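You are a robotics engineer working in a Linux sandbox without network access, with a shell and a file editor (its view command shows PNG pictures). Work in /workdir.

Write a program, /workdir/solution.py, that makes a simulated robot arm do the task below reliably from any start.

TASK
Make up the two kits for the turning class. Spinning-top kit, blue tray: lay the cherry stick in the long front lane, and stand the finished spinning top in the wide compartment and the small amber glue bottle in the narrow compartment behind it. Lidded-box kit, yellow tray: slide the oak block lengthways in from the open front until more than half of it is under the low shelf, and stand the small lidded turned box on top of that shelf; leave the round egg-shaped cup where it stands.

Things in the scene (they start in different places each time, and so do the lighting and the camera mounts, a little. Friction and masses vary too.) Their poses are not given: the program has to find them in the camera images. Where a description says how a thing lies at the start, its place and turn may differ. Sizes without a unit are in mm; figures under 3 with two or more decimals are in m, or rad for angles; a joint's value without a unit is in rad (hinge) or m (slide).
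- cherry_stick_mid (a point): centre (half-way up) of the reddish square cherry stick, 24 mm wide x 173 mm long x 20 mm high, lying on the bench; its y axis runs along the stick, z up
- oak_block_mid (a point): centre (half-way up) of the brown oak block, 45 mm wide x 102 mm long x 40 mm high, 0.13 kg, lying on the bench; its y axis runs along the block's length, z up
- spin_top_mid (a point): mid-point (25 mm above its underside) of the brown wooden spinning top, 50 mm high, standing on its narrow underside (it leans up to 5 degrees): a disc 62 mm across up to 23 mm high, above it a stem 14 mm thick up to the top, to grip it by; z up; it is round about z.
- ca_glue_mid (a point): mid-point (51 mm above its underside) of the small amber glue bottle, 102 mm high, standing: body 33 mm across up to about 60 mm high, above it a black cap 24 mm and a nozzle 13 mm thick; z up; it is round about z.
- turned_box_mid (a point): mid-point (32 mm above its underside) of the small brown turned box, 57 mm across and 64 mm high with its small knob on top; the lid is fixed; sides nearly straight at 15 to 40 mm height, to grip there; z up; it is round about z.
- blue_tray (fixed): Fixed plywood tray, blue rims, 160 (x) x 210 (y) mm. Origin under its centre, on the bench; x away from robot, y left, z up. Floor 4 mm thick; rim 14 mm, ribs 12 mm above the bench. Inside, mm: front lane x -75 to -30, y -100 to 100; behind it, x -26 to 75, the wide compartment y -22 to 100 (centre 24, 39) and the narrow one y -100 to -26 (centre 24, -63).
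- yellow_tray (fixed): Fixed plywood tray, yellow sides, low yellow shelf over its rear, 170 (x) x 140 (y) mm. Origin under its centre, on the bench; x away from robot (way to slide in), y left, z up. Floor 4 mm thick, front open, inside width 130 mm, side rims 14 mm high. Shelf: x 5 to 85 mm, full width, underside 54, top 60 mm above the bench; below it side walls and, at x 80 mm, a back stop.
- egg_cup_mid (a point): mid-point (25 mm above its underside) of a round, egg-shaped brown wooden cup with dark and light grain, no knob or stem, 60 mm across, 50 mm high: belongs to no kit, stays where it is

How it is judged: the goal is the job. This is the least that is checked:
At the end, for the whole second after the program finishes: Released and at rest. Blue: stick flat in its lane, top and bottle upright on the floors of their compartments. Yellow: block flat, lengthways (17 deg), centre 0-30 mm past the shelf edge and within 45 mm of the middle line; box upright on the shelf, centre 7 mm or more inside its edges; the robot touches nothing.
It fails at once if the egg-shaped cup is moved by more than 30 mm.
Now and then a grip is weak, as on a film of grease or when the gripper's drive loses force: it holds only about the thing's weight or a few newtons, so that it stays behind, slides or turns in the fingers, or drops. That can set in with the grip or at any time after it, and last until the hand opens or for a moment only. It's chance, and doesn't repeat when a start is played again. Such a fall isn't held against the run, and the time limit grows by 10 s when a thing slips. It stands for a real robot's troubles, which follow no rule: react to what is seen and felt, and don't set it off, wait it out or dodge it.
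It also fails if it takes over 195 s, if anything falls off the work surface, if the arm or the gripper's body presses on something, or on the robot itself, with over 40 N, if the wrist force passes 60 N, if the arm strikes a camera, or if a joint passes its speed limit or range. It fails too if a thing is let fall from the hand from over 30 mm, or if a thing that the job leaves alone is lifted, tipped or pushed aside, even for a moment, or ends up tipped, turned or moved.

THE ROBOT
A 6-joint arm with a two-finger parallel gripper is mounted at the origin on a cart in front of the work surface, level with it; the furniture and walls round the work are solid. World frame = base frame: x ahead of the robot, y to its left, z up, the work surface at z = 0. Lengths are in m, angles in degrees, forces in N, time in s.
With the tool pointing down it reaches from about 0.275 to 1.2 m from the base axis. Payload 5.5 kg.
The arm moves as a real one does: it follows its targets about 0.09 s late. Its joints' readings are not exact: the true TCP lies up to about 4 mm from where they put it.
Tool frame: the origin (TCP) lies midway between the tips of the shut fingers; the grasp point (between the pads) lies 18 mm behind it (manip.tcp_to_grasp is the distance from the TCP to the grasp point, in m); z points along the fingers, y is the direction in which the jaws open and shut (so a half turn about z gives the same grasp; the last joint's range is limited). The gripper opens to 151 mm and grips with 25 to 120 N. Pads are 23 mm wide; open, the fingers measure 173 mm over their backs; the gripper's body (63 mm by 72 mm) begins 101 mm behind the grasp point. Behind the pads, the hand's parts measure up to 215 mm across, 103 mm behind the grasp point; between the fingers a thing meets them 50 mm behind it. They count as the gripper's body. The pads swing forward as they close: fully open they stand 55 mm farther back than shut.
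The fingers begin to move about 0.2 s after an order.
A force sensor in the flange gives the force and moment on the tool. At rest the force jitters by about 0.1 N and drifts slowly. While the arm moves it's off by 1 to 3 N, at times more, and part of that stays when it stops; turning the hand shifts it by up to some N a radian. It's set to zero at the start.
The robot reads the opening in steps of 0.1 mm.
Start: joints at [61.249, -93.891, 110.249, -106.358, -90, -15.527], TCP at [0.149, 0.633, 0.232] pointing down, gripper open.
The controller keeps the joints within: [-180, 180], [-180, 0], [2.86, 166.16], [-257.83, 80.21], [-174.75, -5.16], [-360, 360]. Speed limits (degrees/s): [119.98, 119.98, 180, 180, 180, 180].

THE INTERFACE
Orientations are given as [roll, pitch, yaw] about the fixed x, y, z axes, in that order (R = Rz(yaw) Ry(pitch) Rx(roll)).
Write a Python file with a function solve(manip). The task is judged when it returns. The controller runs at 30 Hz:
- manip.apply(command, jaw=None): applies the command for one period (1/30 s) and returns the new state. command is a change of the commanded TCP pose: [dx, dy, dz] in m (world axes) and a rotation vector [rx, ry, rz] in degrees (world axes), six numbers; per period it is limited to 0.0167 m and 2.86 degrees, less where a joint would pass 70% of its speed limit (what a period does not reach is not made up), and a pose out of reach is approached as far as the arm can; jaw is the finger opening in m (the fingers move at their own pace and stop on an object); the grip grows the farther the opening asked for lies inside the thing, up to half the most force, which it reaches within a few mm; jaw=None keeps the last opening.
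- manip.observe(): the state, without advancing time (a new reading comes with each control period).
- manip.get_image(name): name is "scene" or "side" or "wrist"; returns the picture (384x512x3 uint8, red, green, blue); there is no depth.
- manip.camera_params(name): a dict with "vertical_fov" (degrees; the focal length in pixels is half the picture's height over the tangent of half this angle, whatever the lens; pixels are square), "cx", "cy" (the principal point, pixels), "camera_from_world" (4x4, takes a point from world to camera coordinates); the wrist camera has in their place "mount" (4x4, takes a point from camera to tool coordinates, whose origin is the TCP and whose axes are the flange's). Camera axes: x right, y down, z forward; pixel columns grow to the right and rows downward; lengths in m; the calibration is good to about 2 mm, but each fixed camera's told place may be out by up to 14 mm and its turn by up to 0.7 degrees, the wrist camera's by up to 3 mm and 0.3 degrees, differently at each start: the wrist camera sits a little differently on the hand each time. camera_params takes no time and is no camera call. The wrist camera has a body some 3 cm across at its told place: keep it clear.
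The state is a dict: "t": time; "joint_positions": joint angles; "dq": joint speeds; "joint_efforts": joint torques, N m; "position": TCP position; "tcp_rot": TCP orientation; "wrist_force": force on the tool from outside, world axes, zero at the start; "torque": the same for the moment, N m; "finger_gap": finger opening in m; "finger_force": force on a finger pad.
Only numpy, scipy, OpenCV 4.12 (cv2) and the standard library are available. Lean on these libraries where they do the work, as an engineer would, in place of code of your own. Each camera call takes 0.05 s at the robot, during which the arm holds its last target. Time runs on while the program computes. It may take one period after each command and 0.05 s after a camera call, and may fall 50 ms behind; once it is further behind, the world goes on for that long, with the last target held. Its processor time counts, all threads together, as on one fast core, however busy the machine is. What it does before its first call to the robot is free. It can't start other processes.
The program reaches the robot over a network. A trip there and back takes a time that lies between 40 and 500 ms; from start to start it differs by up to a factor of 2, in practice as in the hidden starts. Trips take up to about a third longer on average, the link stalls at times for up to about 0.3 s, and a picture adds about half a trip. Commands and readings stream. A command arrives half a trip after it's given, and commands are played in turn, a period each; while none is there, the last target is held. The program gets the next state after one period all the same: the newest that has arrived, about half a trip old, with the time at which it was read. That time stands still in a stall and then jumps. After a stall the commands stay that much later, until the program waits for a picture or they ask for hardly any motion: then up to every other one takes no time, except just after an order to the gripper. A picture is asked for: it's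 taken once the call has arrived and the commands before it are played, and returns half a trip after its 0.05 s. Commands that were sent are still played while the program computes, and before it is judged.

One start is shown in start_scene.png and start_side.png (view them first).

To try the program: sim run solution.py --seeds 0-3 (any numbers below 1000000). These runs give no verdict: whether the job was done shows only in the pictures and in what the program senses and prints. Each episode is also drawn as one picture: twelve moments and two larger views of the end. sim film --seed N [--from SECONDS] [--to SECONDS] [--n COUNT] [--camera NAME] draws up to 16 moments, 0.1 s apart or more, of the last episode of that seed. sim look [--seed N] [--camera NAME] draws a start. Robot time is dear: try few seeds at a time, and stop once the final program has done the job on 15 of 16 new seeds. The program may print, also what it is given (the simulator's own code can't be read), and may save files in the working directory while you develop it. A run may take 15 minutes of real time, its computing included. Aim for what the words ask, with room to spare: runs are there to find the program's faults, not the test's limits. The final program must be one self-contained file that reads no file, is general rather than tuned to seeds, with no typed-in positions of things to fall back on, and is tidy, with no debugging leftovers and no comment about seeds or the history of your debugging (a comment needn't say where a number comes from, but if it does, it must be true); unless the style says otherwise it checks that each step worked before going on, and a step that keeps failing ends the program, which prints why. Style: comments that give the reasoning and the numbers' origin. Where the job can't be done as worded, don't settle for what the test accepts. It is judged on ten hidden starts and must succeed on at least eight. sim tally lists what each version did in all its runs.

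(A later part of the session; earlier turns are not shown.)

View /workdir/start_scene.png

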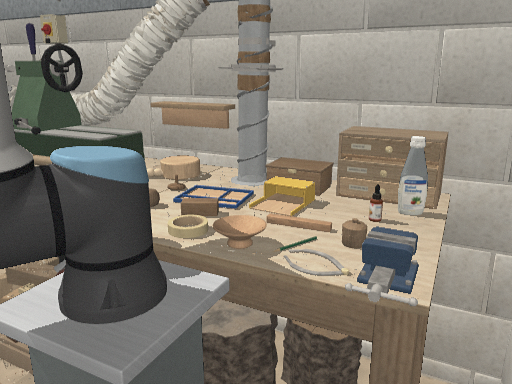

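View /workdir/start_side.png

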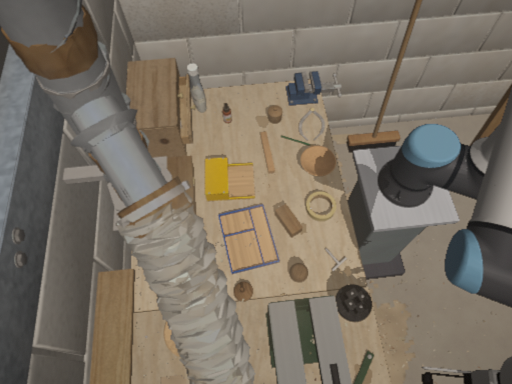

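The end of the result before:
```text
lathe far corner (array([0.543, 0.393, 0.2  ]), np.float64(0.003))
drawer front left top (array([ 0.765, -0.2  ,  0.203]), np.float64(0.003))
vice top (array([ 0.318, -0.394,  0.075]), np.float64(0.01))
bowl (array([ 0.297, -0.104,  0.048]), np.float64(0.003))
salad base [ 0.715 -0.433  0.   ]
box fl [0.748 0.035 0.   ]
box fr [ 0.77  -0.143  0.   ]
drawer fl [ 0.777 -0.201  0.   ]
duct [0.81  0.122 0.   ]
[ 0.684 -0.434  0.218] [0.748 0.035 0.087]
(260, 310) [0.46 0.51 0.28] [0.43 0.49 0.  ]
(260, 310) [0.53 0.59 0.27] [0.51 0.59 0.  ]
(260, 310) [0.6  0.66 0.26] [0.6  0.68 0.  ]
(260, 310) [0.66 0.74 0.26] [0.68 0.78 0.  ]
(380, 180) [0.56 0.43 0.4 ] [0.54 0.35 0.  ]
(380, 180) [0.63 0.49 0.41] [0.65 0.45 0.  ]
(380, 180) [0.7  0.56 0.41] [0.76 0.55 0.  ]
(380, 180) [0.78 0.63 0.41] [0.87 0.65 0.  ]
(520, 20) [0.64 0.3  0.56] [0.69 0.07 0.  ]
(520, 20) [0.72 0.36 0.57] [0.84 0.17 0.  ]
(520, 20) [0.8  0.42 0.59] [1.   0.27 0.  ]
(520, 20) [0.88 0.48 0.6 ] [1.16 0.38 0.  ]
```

```bash
cd /workdir; cat > dev/p1.py <<'E'
import numpy as np, cv2, pickle, time, glob
from scipy.spatial.transform import Rotation as Rot
def solve(m):
    np.set_printoptions(precision=4,suppress=True)
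    s=m.observe(); cur=np.r_[s['position'],s['tcp_rot'][2]]
    D=dict(par={n:m.camera_params(n) for n in ('scene','side','wrist')},views=[])
    D['side']=m.get_image('side'); D['scene']=m.get_image('scene')
    def go(*tg,jaw=None,v=.3):
        tg=np.array(tg,float); d=tg-cur
        n=int(max(np.linalg.norm(d[:3])/v*1.5,abs(d[3])/80*1.5,.4)*30)
        u=np.linspace(0,1,n+1); u=np.diff(3*u*u-2*u**3)
        for k in u: m.apply([*(d[:3]*k),0,0,d[3]*k],jaw)
        cur[:]=tg
    def snap():
        for i in range(8): s=m.apply([0]*6)
        im=m.get_image('wrist'); s=m.observe(); D['views'].append((im,s))
        print(round(s['t'],2),s['position']-cur[:3],s['tcp_rot'],s['joint_positions'].round(),s['wrist_force'])
    go(.22,.36,.28,0,jaw=0); snap()
    go(.45,.15,.25,-180,jaw=.15); snap()
    go(.56,.15,.25,-180); snap()
    go(.56,-.2,.25,-180); snap()
    go(.45,-.2,.25,-180); snap()
    go(.45,-.3,.15,-180); snap()
    go(.58,-.3,.15,-180); snap()
    go(.60,-.12,.15,-180); snap()
    go(.60,.12,.15,-180); snap()
    go(.58,.25,.15,-90); snap()
    go(.43,.25,.15,-90); snap()
    go(.46,.1,.15,-90); snap()
    go(.46,-.15,.15,-90); snap()
    n=len(glob.glob('data/s*.pkl'))
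    if n==0:
        go(.38,-.02,.15,-90,jaw=0); go(.38,-.02,.008,-90); snap()
        f0=m.observe()['wrist_force'][2]
        for k in range(30):
            s=m.apply([0,0,-.0005,0,0,0]); cur[2]-=.0005
            for i in range(7): s=m.apply([0]*6)
            print(round(cur[2],4),s['position'][2].round(5),s['wrist_force'])
            if s['wrist_force'][2]-f0>15: break
        go(.38,-.02,.05,-90)
    pickle.dump(D,open(f'data/s{n}.pkl','wb'))
E
sim run dev/p1.py --seeds 1
cat > dev/mont.py <<'E'
import sys,pickle,cv2,numpy as np
def mont(ims,fn,c=3):
    ims=list(ims)
    while len(ims)%c: ims.append(0*ims[0])
    cv2.imwrite(fn,np.vstack([np.hstack(ims[i:i+c]) for i in range(0,len(ims),c)])[...,::-1])
if __name__=='__main__':
    D=pickle.load(open(sys.argv[1],'rb')); mont([v[0] for v in D['views']],'m1.png',4)
E
python3 dev/mont.py data/s0.pkl
```

View /workdir/m1.png

```text
seed 1: ran (29.02 s)
  peaks (forces smoothed over 0.04 s; joint_speed as a share of its limit): {'wrist_N': 39.73, 'joint_speed': 0.38}
  printed:
    2.17 [ 0. -0.  0.] [-179.9988   -0.0019    0.0005] [  34. -120.  123.  -93.  -90.   34.] [-5.6278  0.7949  0.2062]
    6.0 [ 0. -0.  0.] [ 179.9991   -0.0006 -179.9988] [  -3. -113.  123. -100.  -90.  177.] [-0.2803  7.3012  0.2219]
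    6.99 [ 0.  0. -0.] [ 179.9987   -0.0017 -179.9994] [  -2. -102.  115. -103.  -90.  178.] [ 0.1953  7.5387 -0.047 ]
    9.19 [ 0. -0. -0.] [179.9994  -0.0003 179.9994] [ -37. -100.  114. -104.  -90.  143.] [ 0.2029  7.6132 -0.    ]
    10.16 [-0. -0.  0.] [-179.9992    0.0003  179.9981] [ -45. -111.  122. -100.  -90.  135.] [ 0.5431  7.0881 -0.0371]
    11.32 [ 0. -0.  0.] [179.9991   0.0003 179.9993] [ -52. -102.  126. -114.  -90.  128.] [0.3579 7.5111 0.2365]
    12.41 [ 0.  0. -0.] [ 179.9982   -0.0009 -179.9967] [ -43.  -91.  116. -115.  -90.  137.] [-0.1226  7.3765  0.184 ]
    13.77 [-0.  0. -0.] [ 179.9978   -0.0021 -179.9981] [ -28.  -95.  120. -115.  -90.  152.] [ 0.435   7.308  -0.0314]
    15.42 [0. 0. 0.] [ 179.9986   -0.001  -179.9981] [  -5.  -95.  120. -115.  -90.  175.] [ 0.4451  6.985  -0.0285]
    17.52 [0. 0. 0.] [-179.9997    0.0014  -90.0012] [   7.  -93.  118. -115.  -90.   97.] [-5.8868  6.3667 -0.1749]
    18.73 [-0. -0.  0.] [-179.9972   -0.0013  -89.9986] [  10. -107.  130. -112.  -90.  100.] [-5.8028  6.519  -0.0654]
    19.92 [ 0. -0.  0.] [-179.9999    0.0014  -90.0021] [  -9. -111.  132. -111.  -90.   81.] [-6.4777  6.8583  0.0832]
    21.61 [-0. -0. -0.] [179.9977   0.0004 -90.0016] [ -39. -109.  131. -112.  -90.   51.] [-6.3861  6.9641  0.4998]
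    23.49 [-0.  0. -0.] [179.999    0.0011 -89.9977] [ -30. -113.  149. -126.  -90.   60.] [-6.0619  6.618   0.4313]
    0.0075 0.00755 [-6.1532  6.8814  0.2696]
    0.007 0.00705 [-5.9817  6.9947  0.1169]
    0.0065 0.00654 [-6.0386  6.7784  0.5682]
    0.006 0.00607 [-5.9436  6.9174 -0.0445]
    0.0055 0.00554 [-6.1034  6.9553  0.1505]
    0.005 0.00504 [-5.7586  6.6112  0.4449]
    0.0045 0.00455 [-6.1509  6.7535  0.2447]
    0.004 0.00405 [-6.0653  6.7053  0.4152]
    0.0035 0.00355 [-6.0799  6.9186  0.098 ]
    0.003 0.00304 [-6.219   6.6936  0.0564]
    0.0025 0.00257 [-6.2973  6.7833  0.1412]
    0.002 0.00205 [-6.2681  6.7959  0.2632]
    0.0015 0.00178 [-11.1666   9.9789  12.4379]
    0.001 0.00162 [-21.4419  15.4389  34.1005]
seed 1 drawn, picture: /workdir/pics/film_2_1.png
1 run
```

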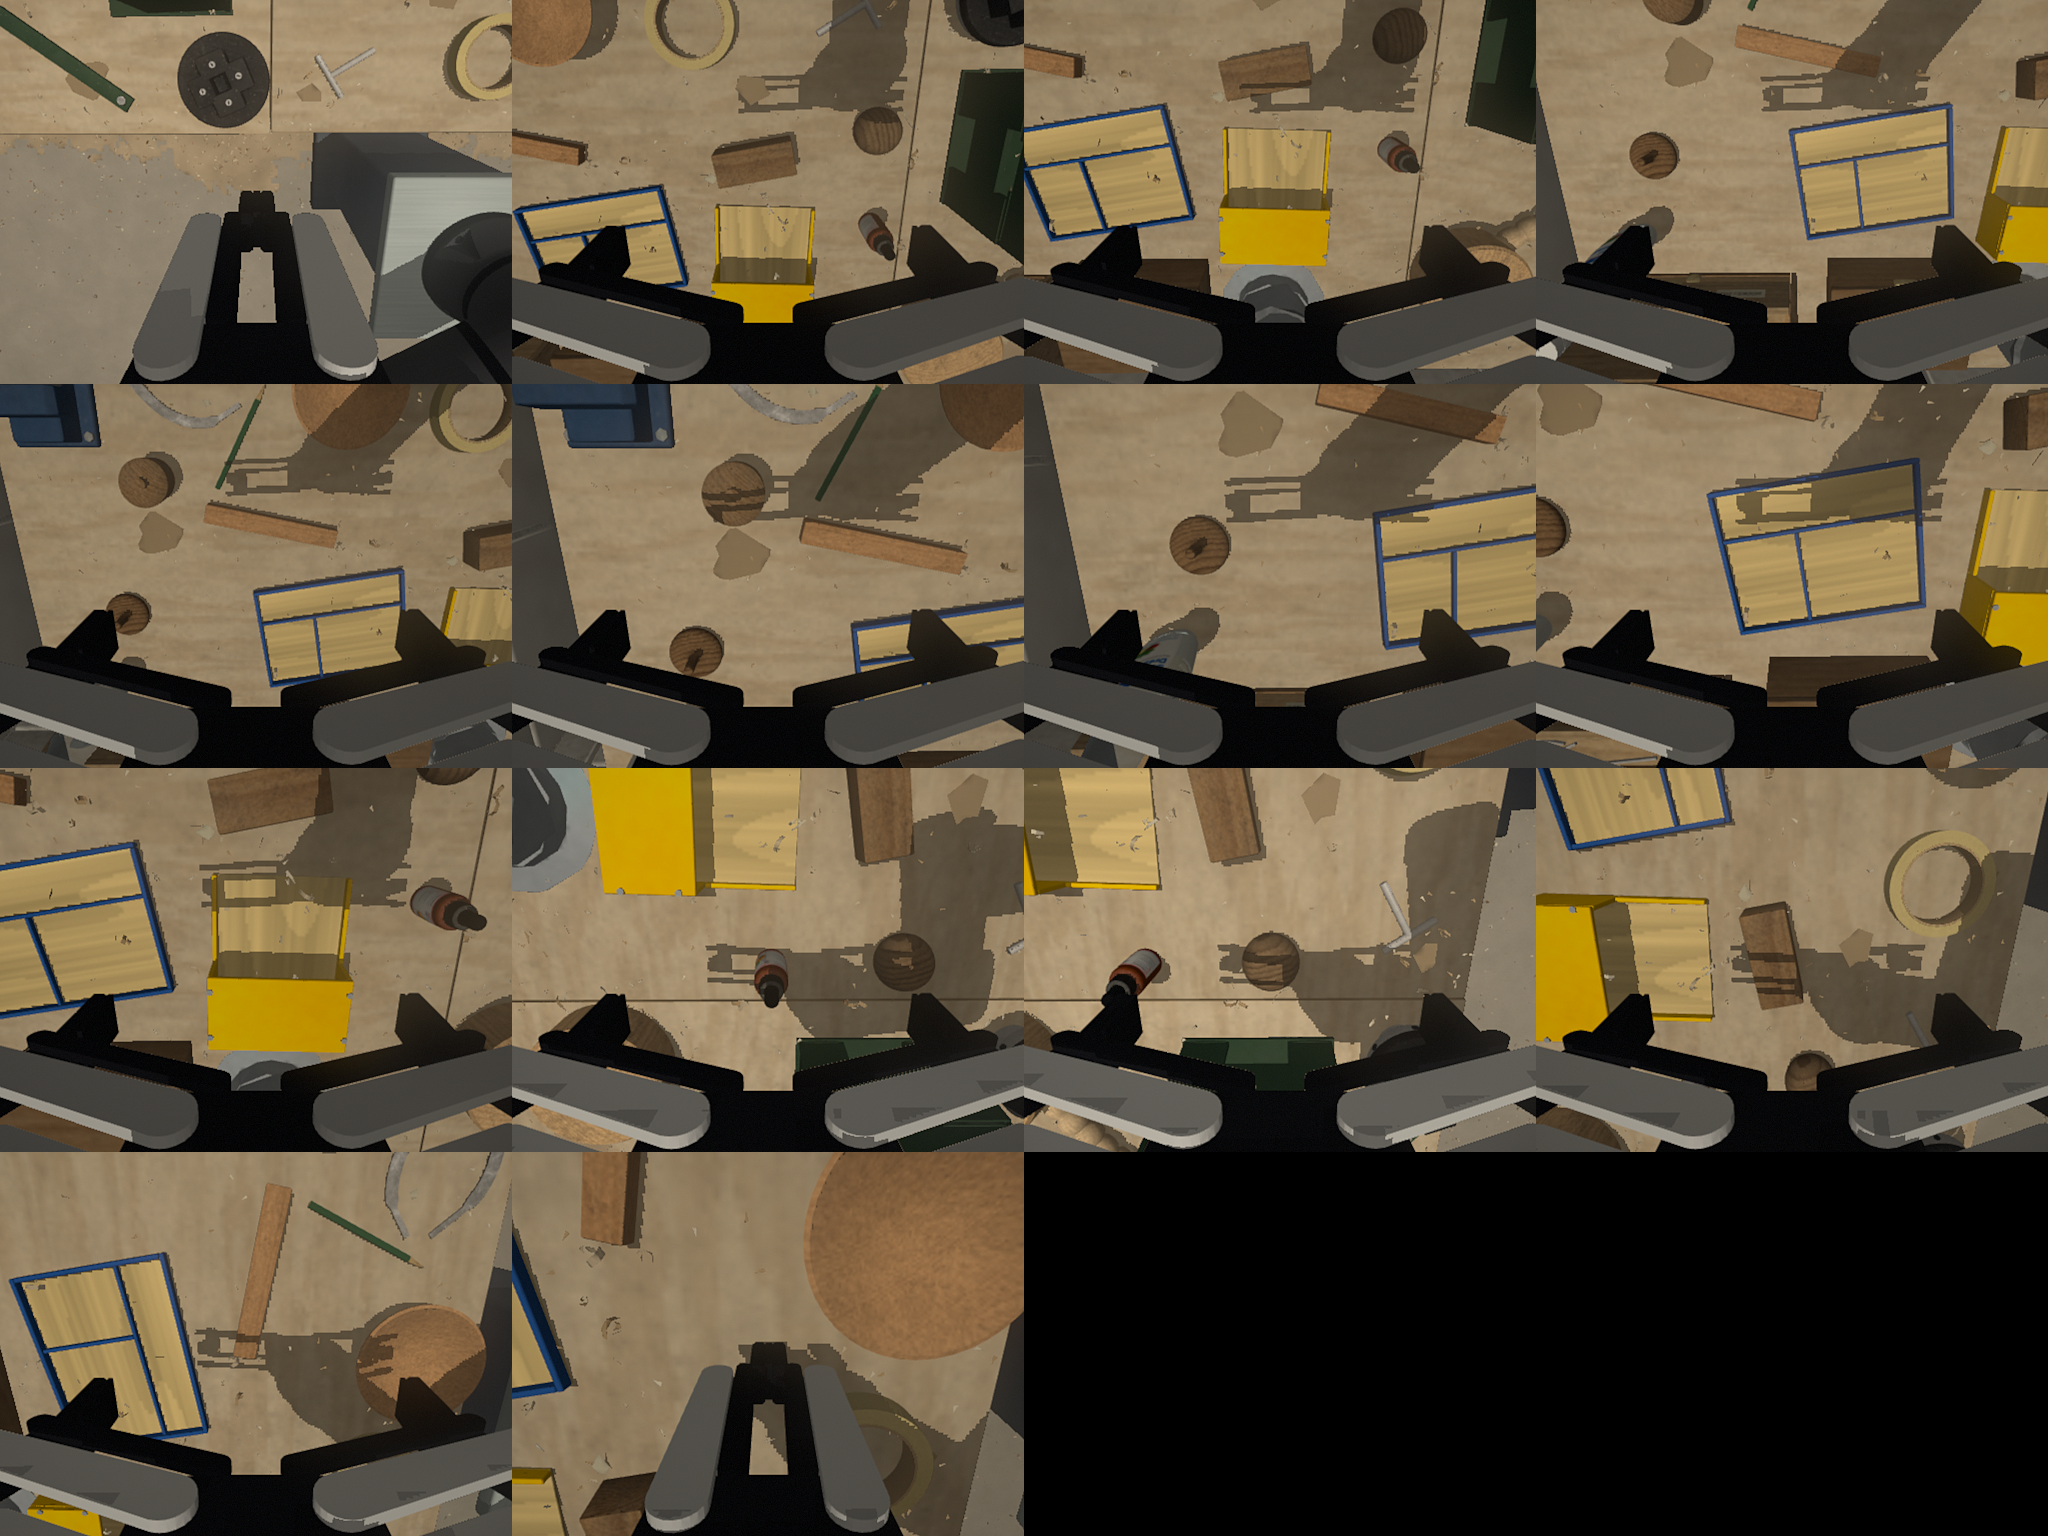

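```bash
cd /workdir; python3 - <<'E'
s=open('dev/p1.py').read()
a=s.index("    go(.22,.36"); b=s.index("    pickle.dump")
s=s[:a]+'''    go(.22,.36,.28,10,v=.4)
    for p in [(.5,.26,.26,-90),(.5,.08,.26,-90),(.5,-.1,.26,-90),(.5,-.3,.26,-90),(.47,-.2,.25,-180),(.58,-.2,.25,-180),(.56,-.02,.25,-180),(.58,.15,.25,-180),(.47,.12,.25,-180)]:
        go(*p,v=.4); snap()
    n=len(glob.glob('data/s*.pkl'))
'''+s[b:]
s=s.replace("print(round(s['t'],2),s['position']-cur[:3],s['tcp_rot'],s['joint_positions'].round(),s['wrist_force'])","print(round(s['t'],2),end=' ')").replace("f'data/s{n}.pkl'","'data/t%d.pkl'%int(D['par']['wrist']['cx']*1e5)")
open('dev/p2.py','w').write(s)
E
sim run dev/p2.py --seeds 2-6; ls -ltr data
cat > dev/chroma.py <<'E'
import sys,pickle,cv2,numpy as np,glob
from mont import mont
o=[]
for f in sorted(glob.glob('data/t*.pkl')):
    D=pickle.load(open(f,'rb'))
    print(D['par']['wrist'])
    for k in (0,4):
        im=D['views'][k][0]; L=np.log(cv2.GaussianBlur(im.astype('f'),(0,0),.7)+2)
        a=L[...,0]-L[...,1]; a-=np.median(a[:220])
        o+=[im,np.repeat(np.clip(a*500+80,0,255).astype('u1')[...,None],3,2)]
mont(o,'m1.png',4)
E
python3 dev/chroma.py
```

View /workdir/m1.png

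```text
seed 2: ran (15.37 s)
  peaks (forces smoothed over 0.04 s; joint_speed as a share of its limit): {'wrist_N': 4.51, 'joint_speed': 0.47}
  printed:
    4.06 5.25 6.42 7.64 9.91 10.8 11.98 13.12 14.03 
seed 3: ran (15.03 s)
  peaks (forces smoothed over 0.04 s; joint_speed as a share of its limit): {'wrist_N': 5.24, 'joint_speed': 0.47}
  printed:
    3.94 5.1 6.26 7.46 9.62 10.51 11.68 12.78 13.68 
seed 4: ran (14.32 s)
  peaks (forces smoothed over 0.04 s; joint_speed as a share of its limit): {'wrist_N': 5.57, 'joint_speed': 0.47}
  printed:
    3.77 4.89 5.98 7.12 9.21 10.04 11.12 12.18 13.0 
seed 5: ran (14.54 s)
  peaks (forces smoothed over 0.04 s; joint_speed as a share of its limit): {'wrist_N': 4.52, 'joint_speed': 0.47}
  printed:
    3.99 5.07 6.16 7.3 9.47 10.27 11.36 12.4 13.21 
seed 6: ran (15.27 s)
  peaks (forces smoothed over 0.04 s; joint_speed as a share of its limit): {'wrist_N': 5.91, 'joint_speed': 0.47}
  printed:
    4.04 5.22 6.38 7.62 9.79 10.77 11.91 13.04 13.93 
seed 2 drawn, picture: /workdir/pics/film_7_2.png
seed 3 drawn, picture: /workdir/pics/film_7_3.png
seed 4 drawn, picture: /workdir/pics/film_7_4.png
seed 5 drawn, picture: /workdir/pics/film_7_5.png
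seed 6 drawn, picture: /workdir/pics/film_7_6.png
5 run
total 17560
-rw-r--r-- 1 agent agent 1770443 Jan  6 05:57 p0.pkl
-rw-r--r-- 1 agent agent  261006 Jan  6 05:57 closed.png
-rw-r--r-- 1 agent agent 9445936 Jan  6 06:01 s0.pkl
-rw-r--r-- 1 agent agent 6494061 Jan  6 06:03 t25785846.pkl
{'vertical_fov': 56.67320324028156, 'cx': 257.8584603825855, 'cy': 188.03516120739104, 'mount': array([[ 6.60325065e-04, -9.41394256e-01, -3.37307602e-01,
         9.13580616e-02],
       [ 9.99999008e-01,  1.04117908e-03, -9.48201574e-04,
        -8.11720820e-04],
       [ 1.24382914e-03, -3.37306641e-01,  9.41394010e-01,
        -2.23345694e-01],
       [ 0.00000000e+00,  0.00000000e+00,  0.00000000e+00,
         1.00000000e+00]])}
```

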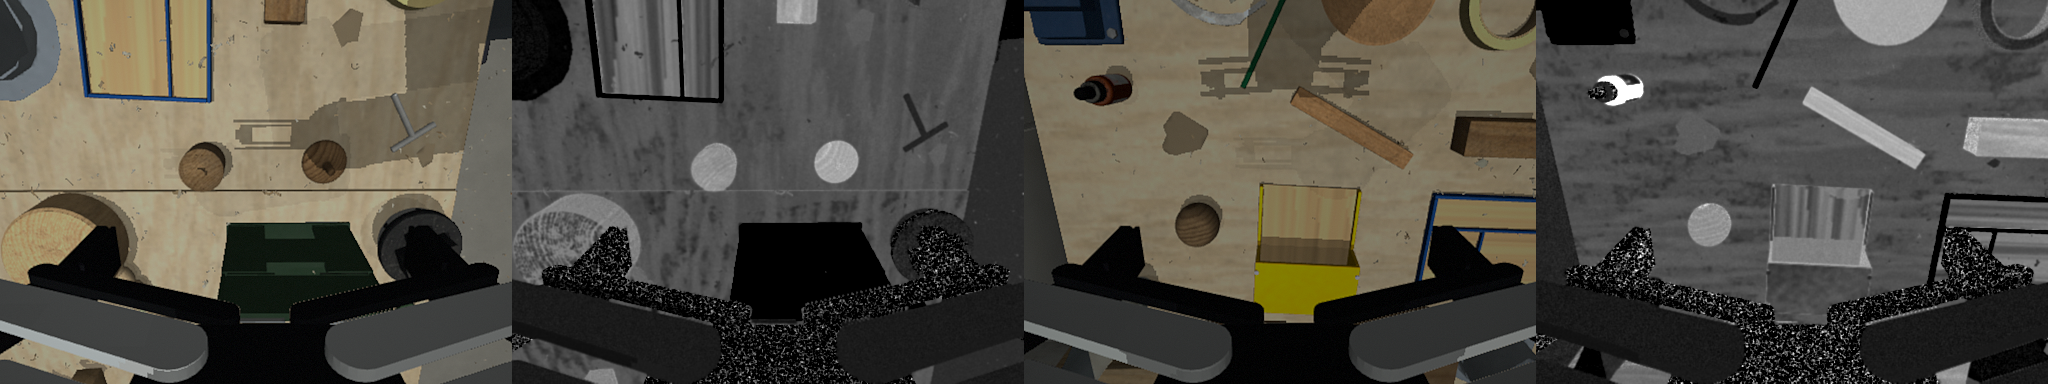

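```bash
cd /workdir; mv data/t25785846.pkl data/t6.pkl; sed -i "s/int(D\['par'\]\['wrist'\]\['cx'\]\*1e5)/int(D['side'].sum())/" dev/p2.py; sim run dev/p2.py --seeds 2-5 | grep -v picture; sed -i "/print(D/d" dev/chroma.py; python3 dev/chroma.py; ls -ltr data
```

View /workdir/m1.png

```text
seed 2: ran (15.37 s)
  peaks (forces smoothed over 0.04 s; joint_speed as a share of its limit): {'wrist_N': 4.51, 'joint_speed': 0.47}
  printed:
    4.06 5.25 6.42 7.64 9.91 10.8 11.98 13.12 14.03 
seed 3: ran (15.03 s)
  peaks (forces smoothed over 0.04 s; joint_speed as a share of its limit): {'wrist_N': 5.24, 'joint_speed': 0.47}
  printed:
    3.94 5.1 6.26 7.46 9.62 10.51 11.68 12.78 13.68 
seed 4: ran (14.32 s)
  peaks (forces smoothed over 0.04 s; joint_speed as a share of its limit): {'wrist_N': 5.57, 'joint_speed': 0.47}
  printed:
    3.77 4.89 5.98 7.12 9.21 10.04 11.12 12.18 13.0 
seed 5: ran (14.54 s)
  peaks (forces smoothed over 0.04 s; joint_speed as a share of its limit): {'wrist_N': 4.52, 'joint_speed': 0.47}
  printed:
    3.99 5.07 6.16 7.3 9.47 10.27 11.36 12.4 13.21 
4 run
total 42936
-rw-r--r-- 1 agent agent 1770443 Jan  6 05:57 p0.pkl
-rw-r--r-- 1 agent agent  261006 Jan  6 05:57 closed.png
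-rw-r--r-- 1 agent agent 9445936 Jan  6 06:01 s0.pkl
-rw-r--r-- 1 agent agent 6494061 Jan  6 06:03 t6.pkl
-rw-r--r-- 1 agent agent 6494061 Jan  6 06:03 t68564328.pkl
-rw-r--r-- 1 agent agent 6494061 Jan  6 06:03 t60724359.pkl
-rw-r--r-- 1 agent agent 6494061 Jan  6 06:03 t59782837.pkl
-rw-r--r-- 1 agent agent 6494061 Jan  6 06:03 t58550359.pkl
```

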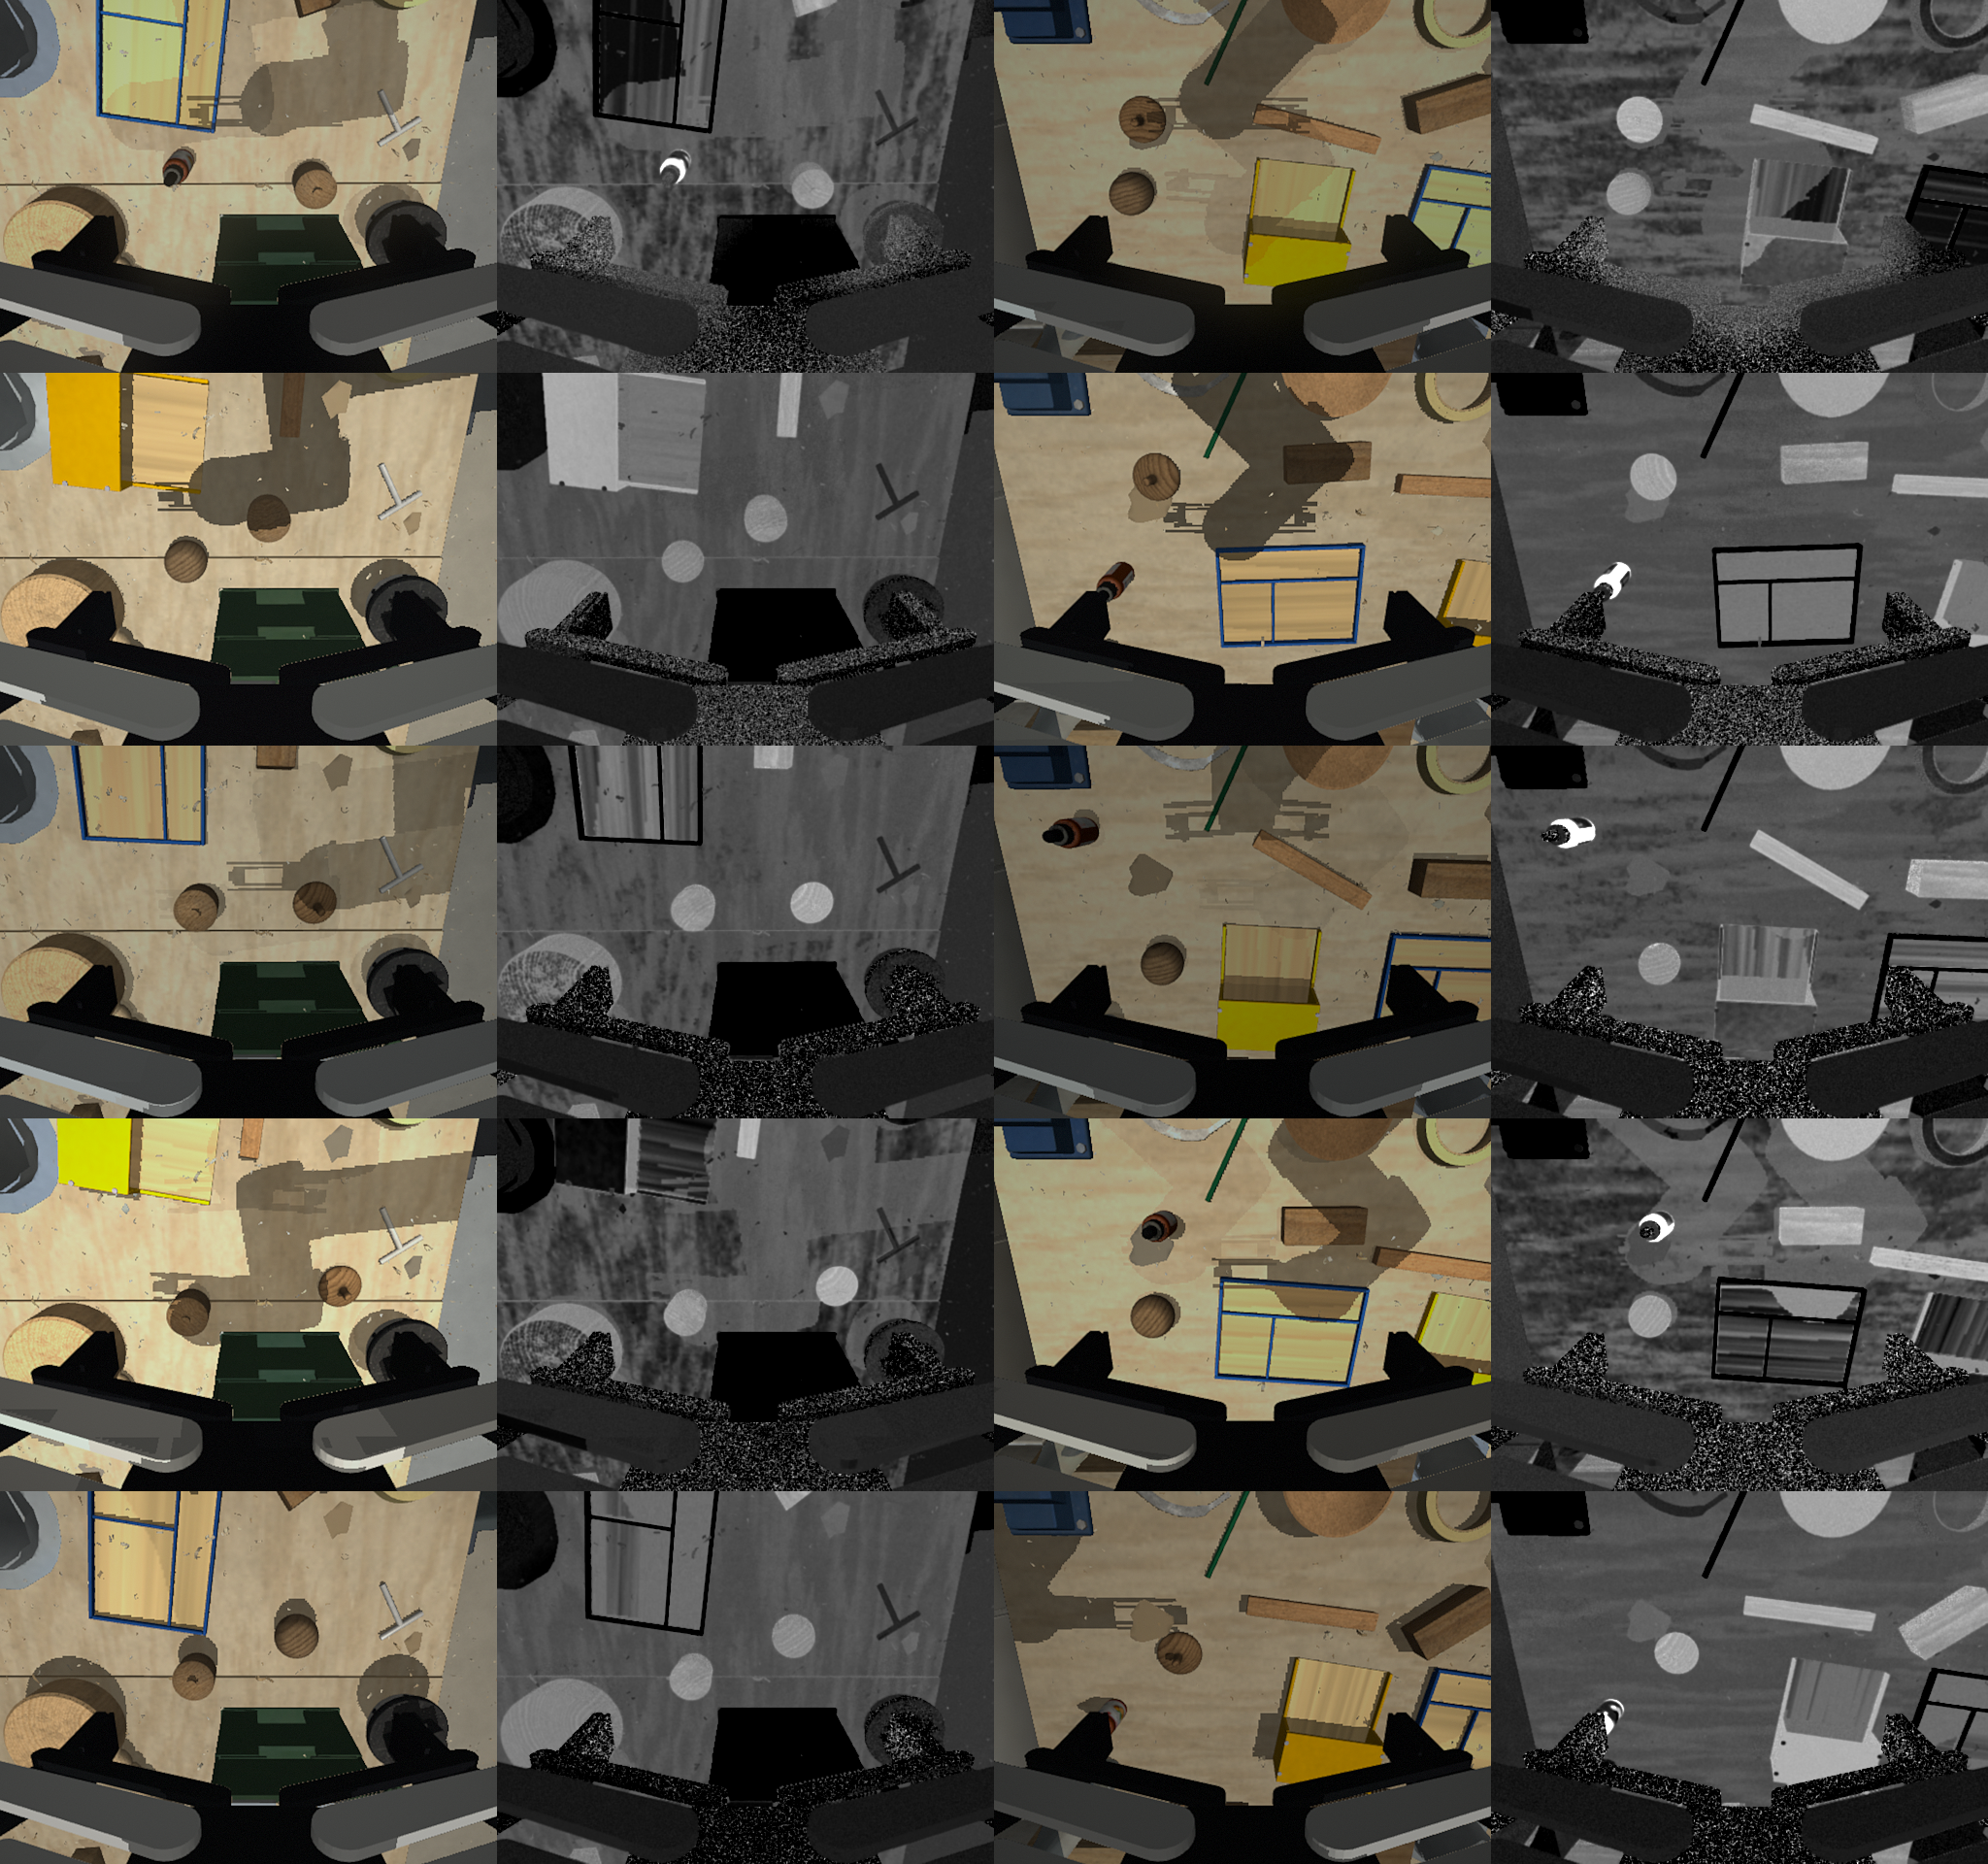

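```bash
cd /workdir; cat > dev/z.py <<'E'
import sys,pickle,cv2,numpy as np,glob
from mont import mont
o=[]
fs=sorted(glob.glob('data/t*.pkl'))
for f in fs[:1]+fs[3:5]:
    D=pickle.load(open(f,'rb'))
    o.append(cv2.resize(D['scene'][165:250,290:420],(1040,680),interpolation=cv2.INTER_CUBIC))
D=pickle.load(open('data/s0.pkl','rb'))
o.append(cv2.resize(D['scene'][165:250,290:420],(1040,680),interpolation=cv2.INTER_CUBIC))
mont(o,'m1.png',2)
o=[];dark=0
for f in fs:
    D=pickle.load(open(f,'rb'))
    for k in (1,6):
        im=D['views'][k][0]; L=np.log(cv2.GaussianBlur(im.astype('f'),(0,0),.7)+2)
        a=L[...,1]-L[...,2]; b=L[...,0]-L[...,1]; print(np.percentile(a[:220],[25,50,75]).round(2),np.percentile(b[:220],[25,50,75]).round(2), im.max((0,1)))
        a-=np.median(a[:220])
        o+=[im,cv2.applyColorMap(np.clip(a*250+100,0,255).astype('u1'),cv2.COLORMAP_TURBO)[...,::-1]]
mont(o,'m2.png',4)
E
python3 dev/z.py
```

View /workdir/m1.png

View /workdir/m2.png

```text
[0.2  0.22 0.31] [0.03 0.1  0.12] [173 176 168]
[0.21 0.23 0.4 ] [0.04 0.09 0.12] [173 181 167]
[0.2  0.22 0.35] [0.09 0.1  0.16] [219 202 193]
[0.21 0.22 0.37] [0.09 0.1  0.17] [226 201 181]
[0.19 0.21 0.33] [0.07 0.09 0.1 ] [159 149 148]
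[0.2  0.21 0.35] [0.08 0.09 0.11] [166 159 163]
[0.24 0.26 0.42] [0.01 0.11 0.13] [195 200 196]
[0.24 0.26 0.42] [0.05 0.1  0.13] [208 211 188]
[0.21 0.23 0.4 ] [0.1  0.11 0.16] [196 172 154]
[0.21 0.23 0.39] [0.1  0.11 0.16] [202 183 160]
```

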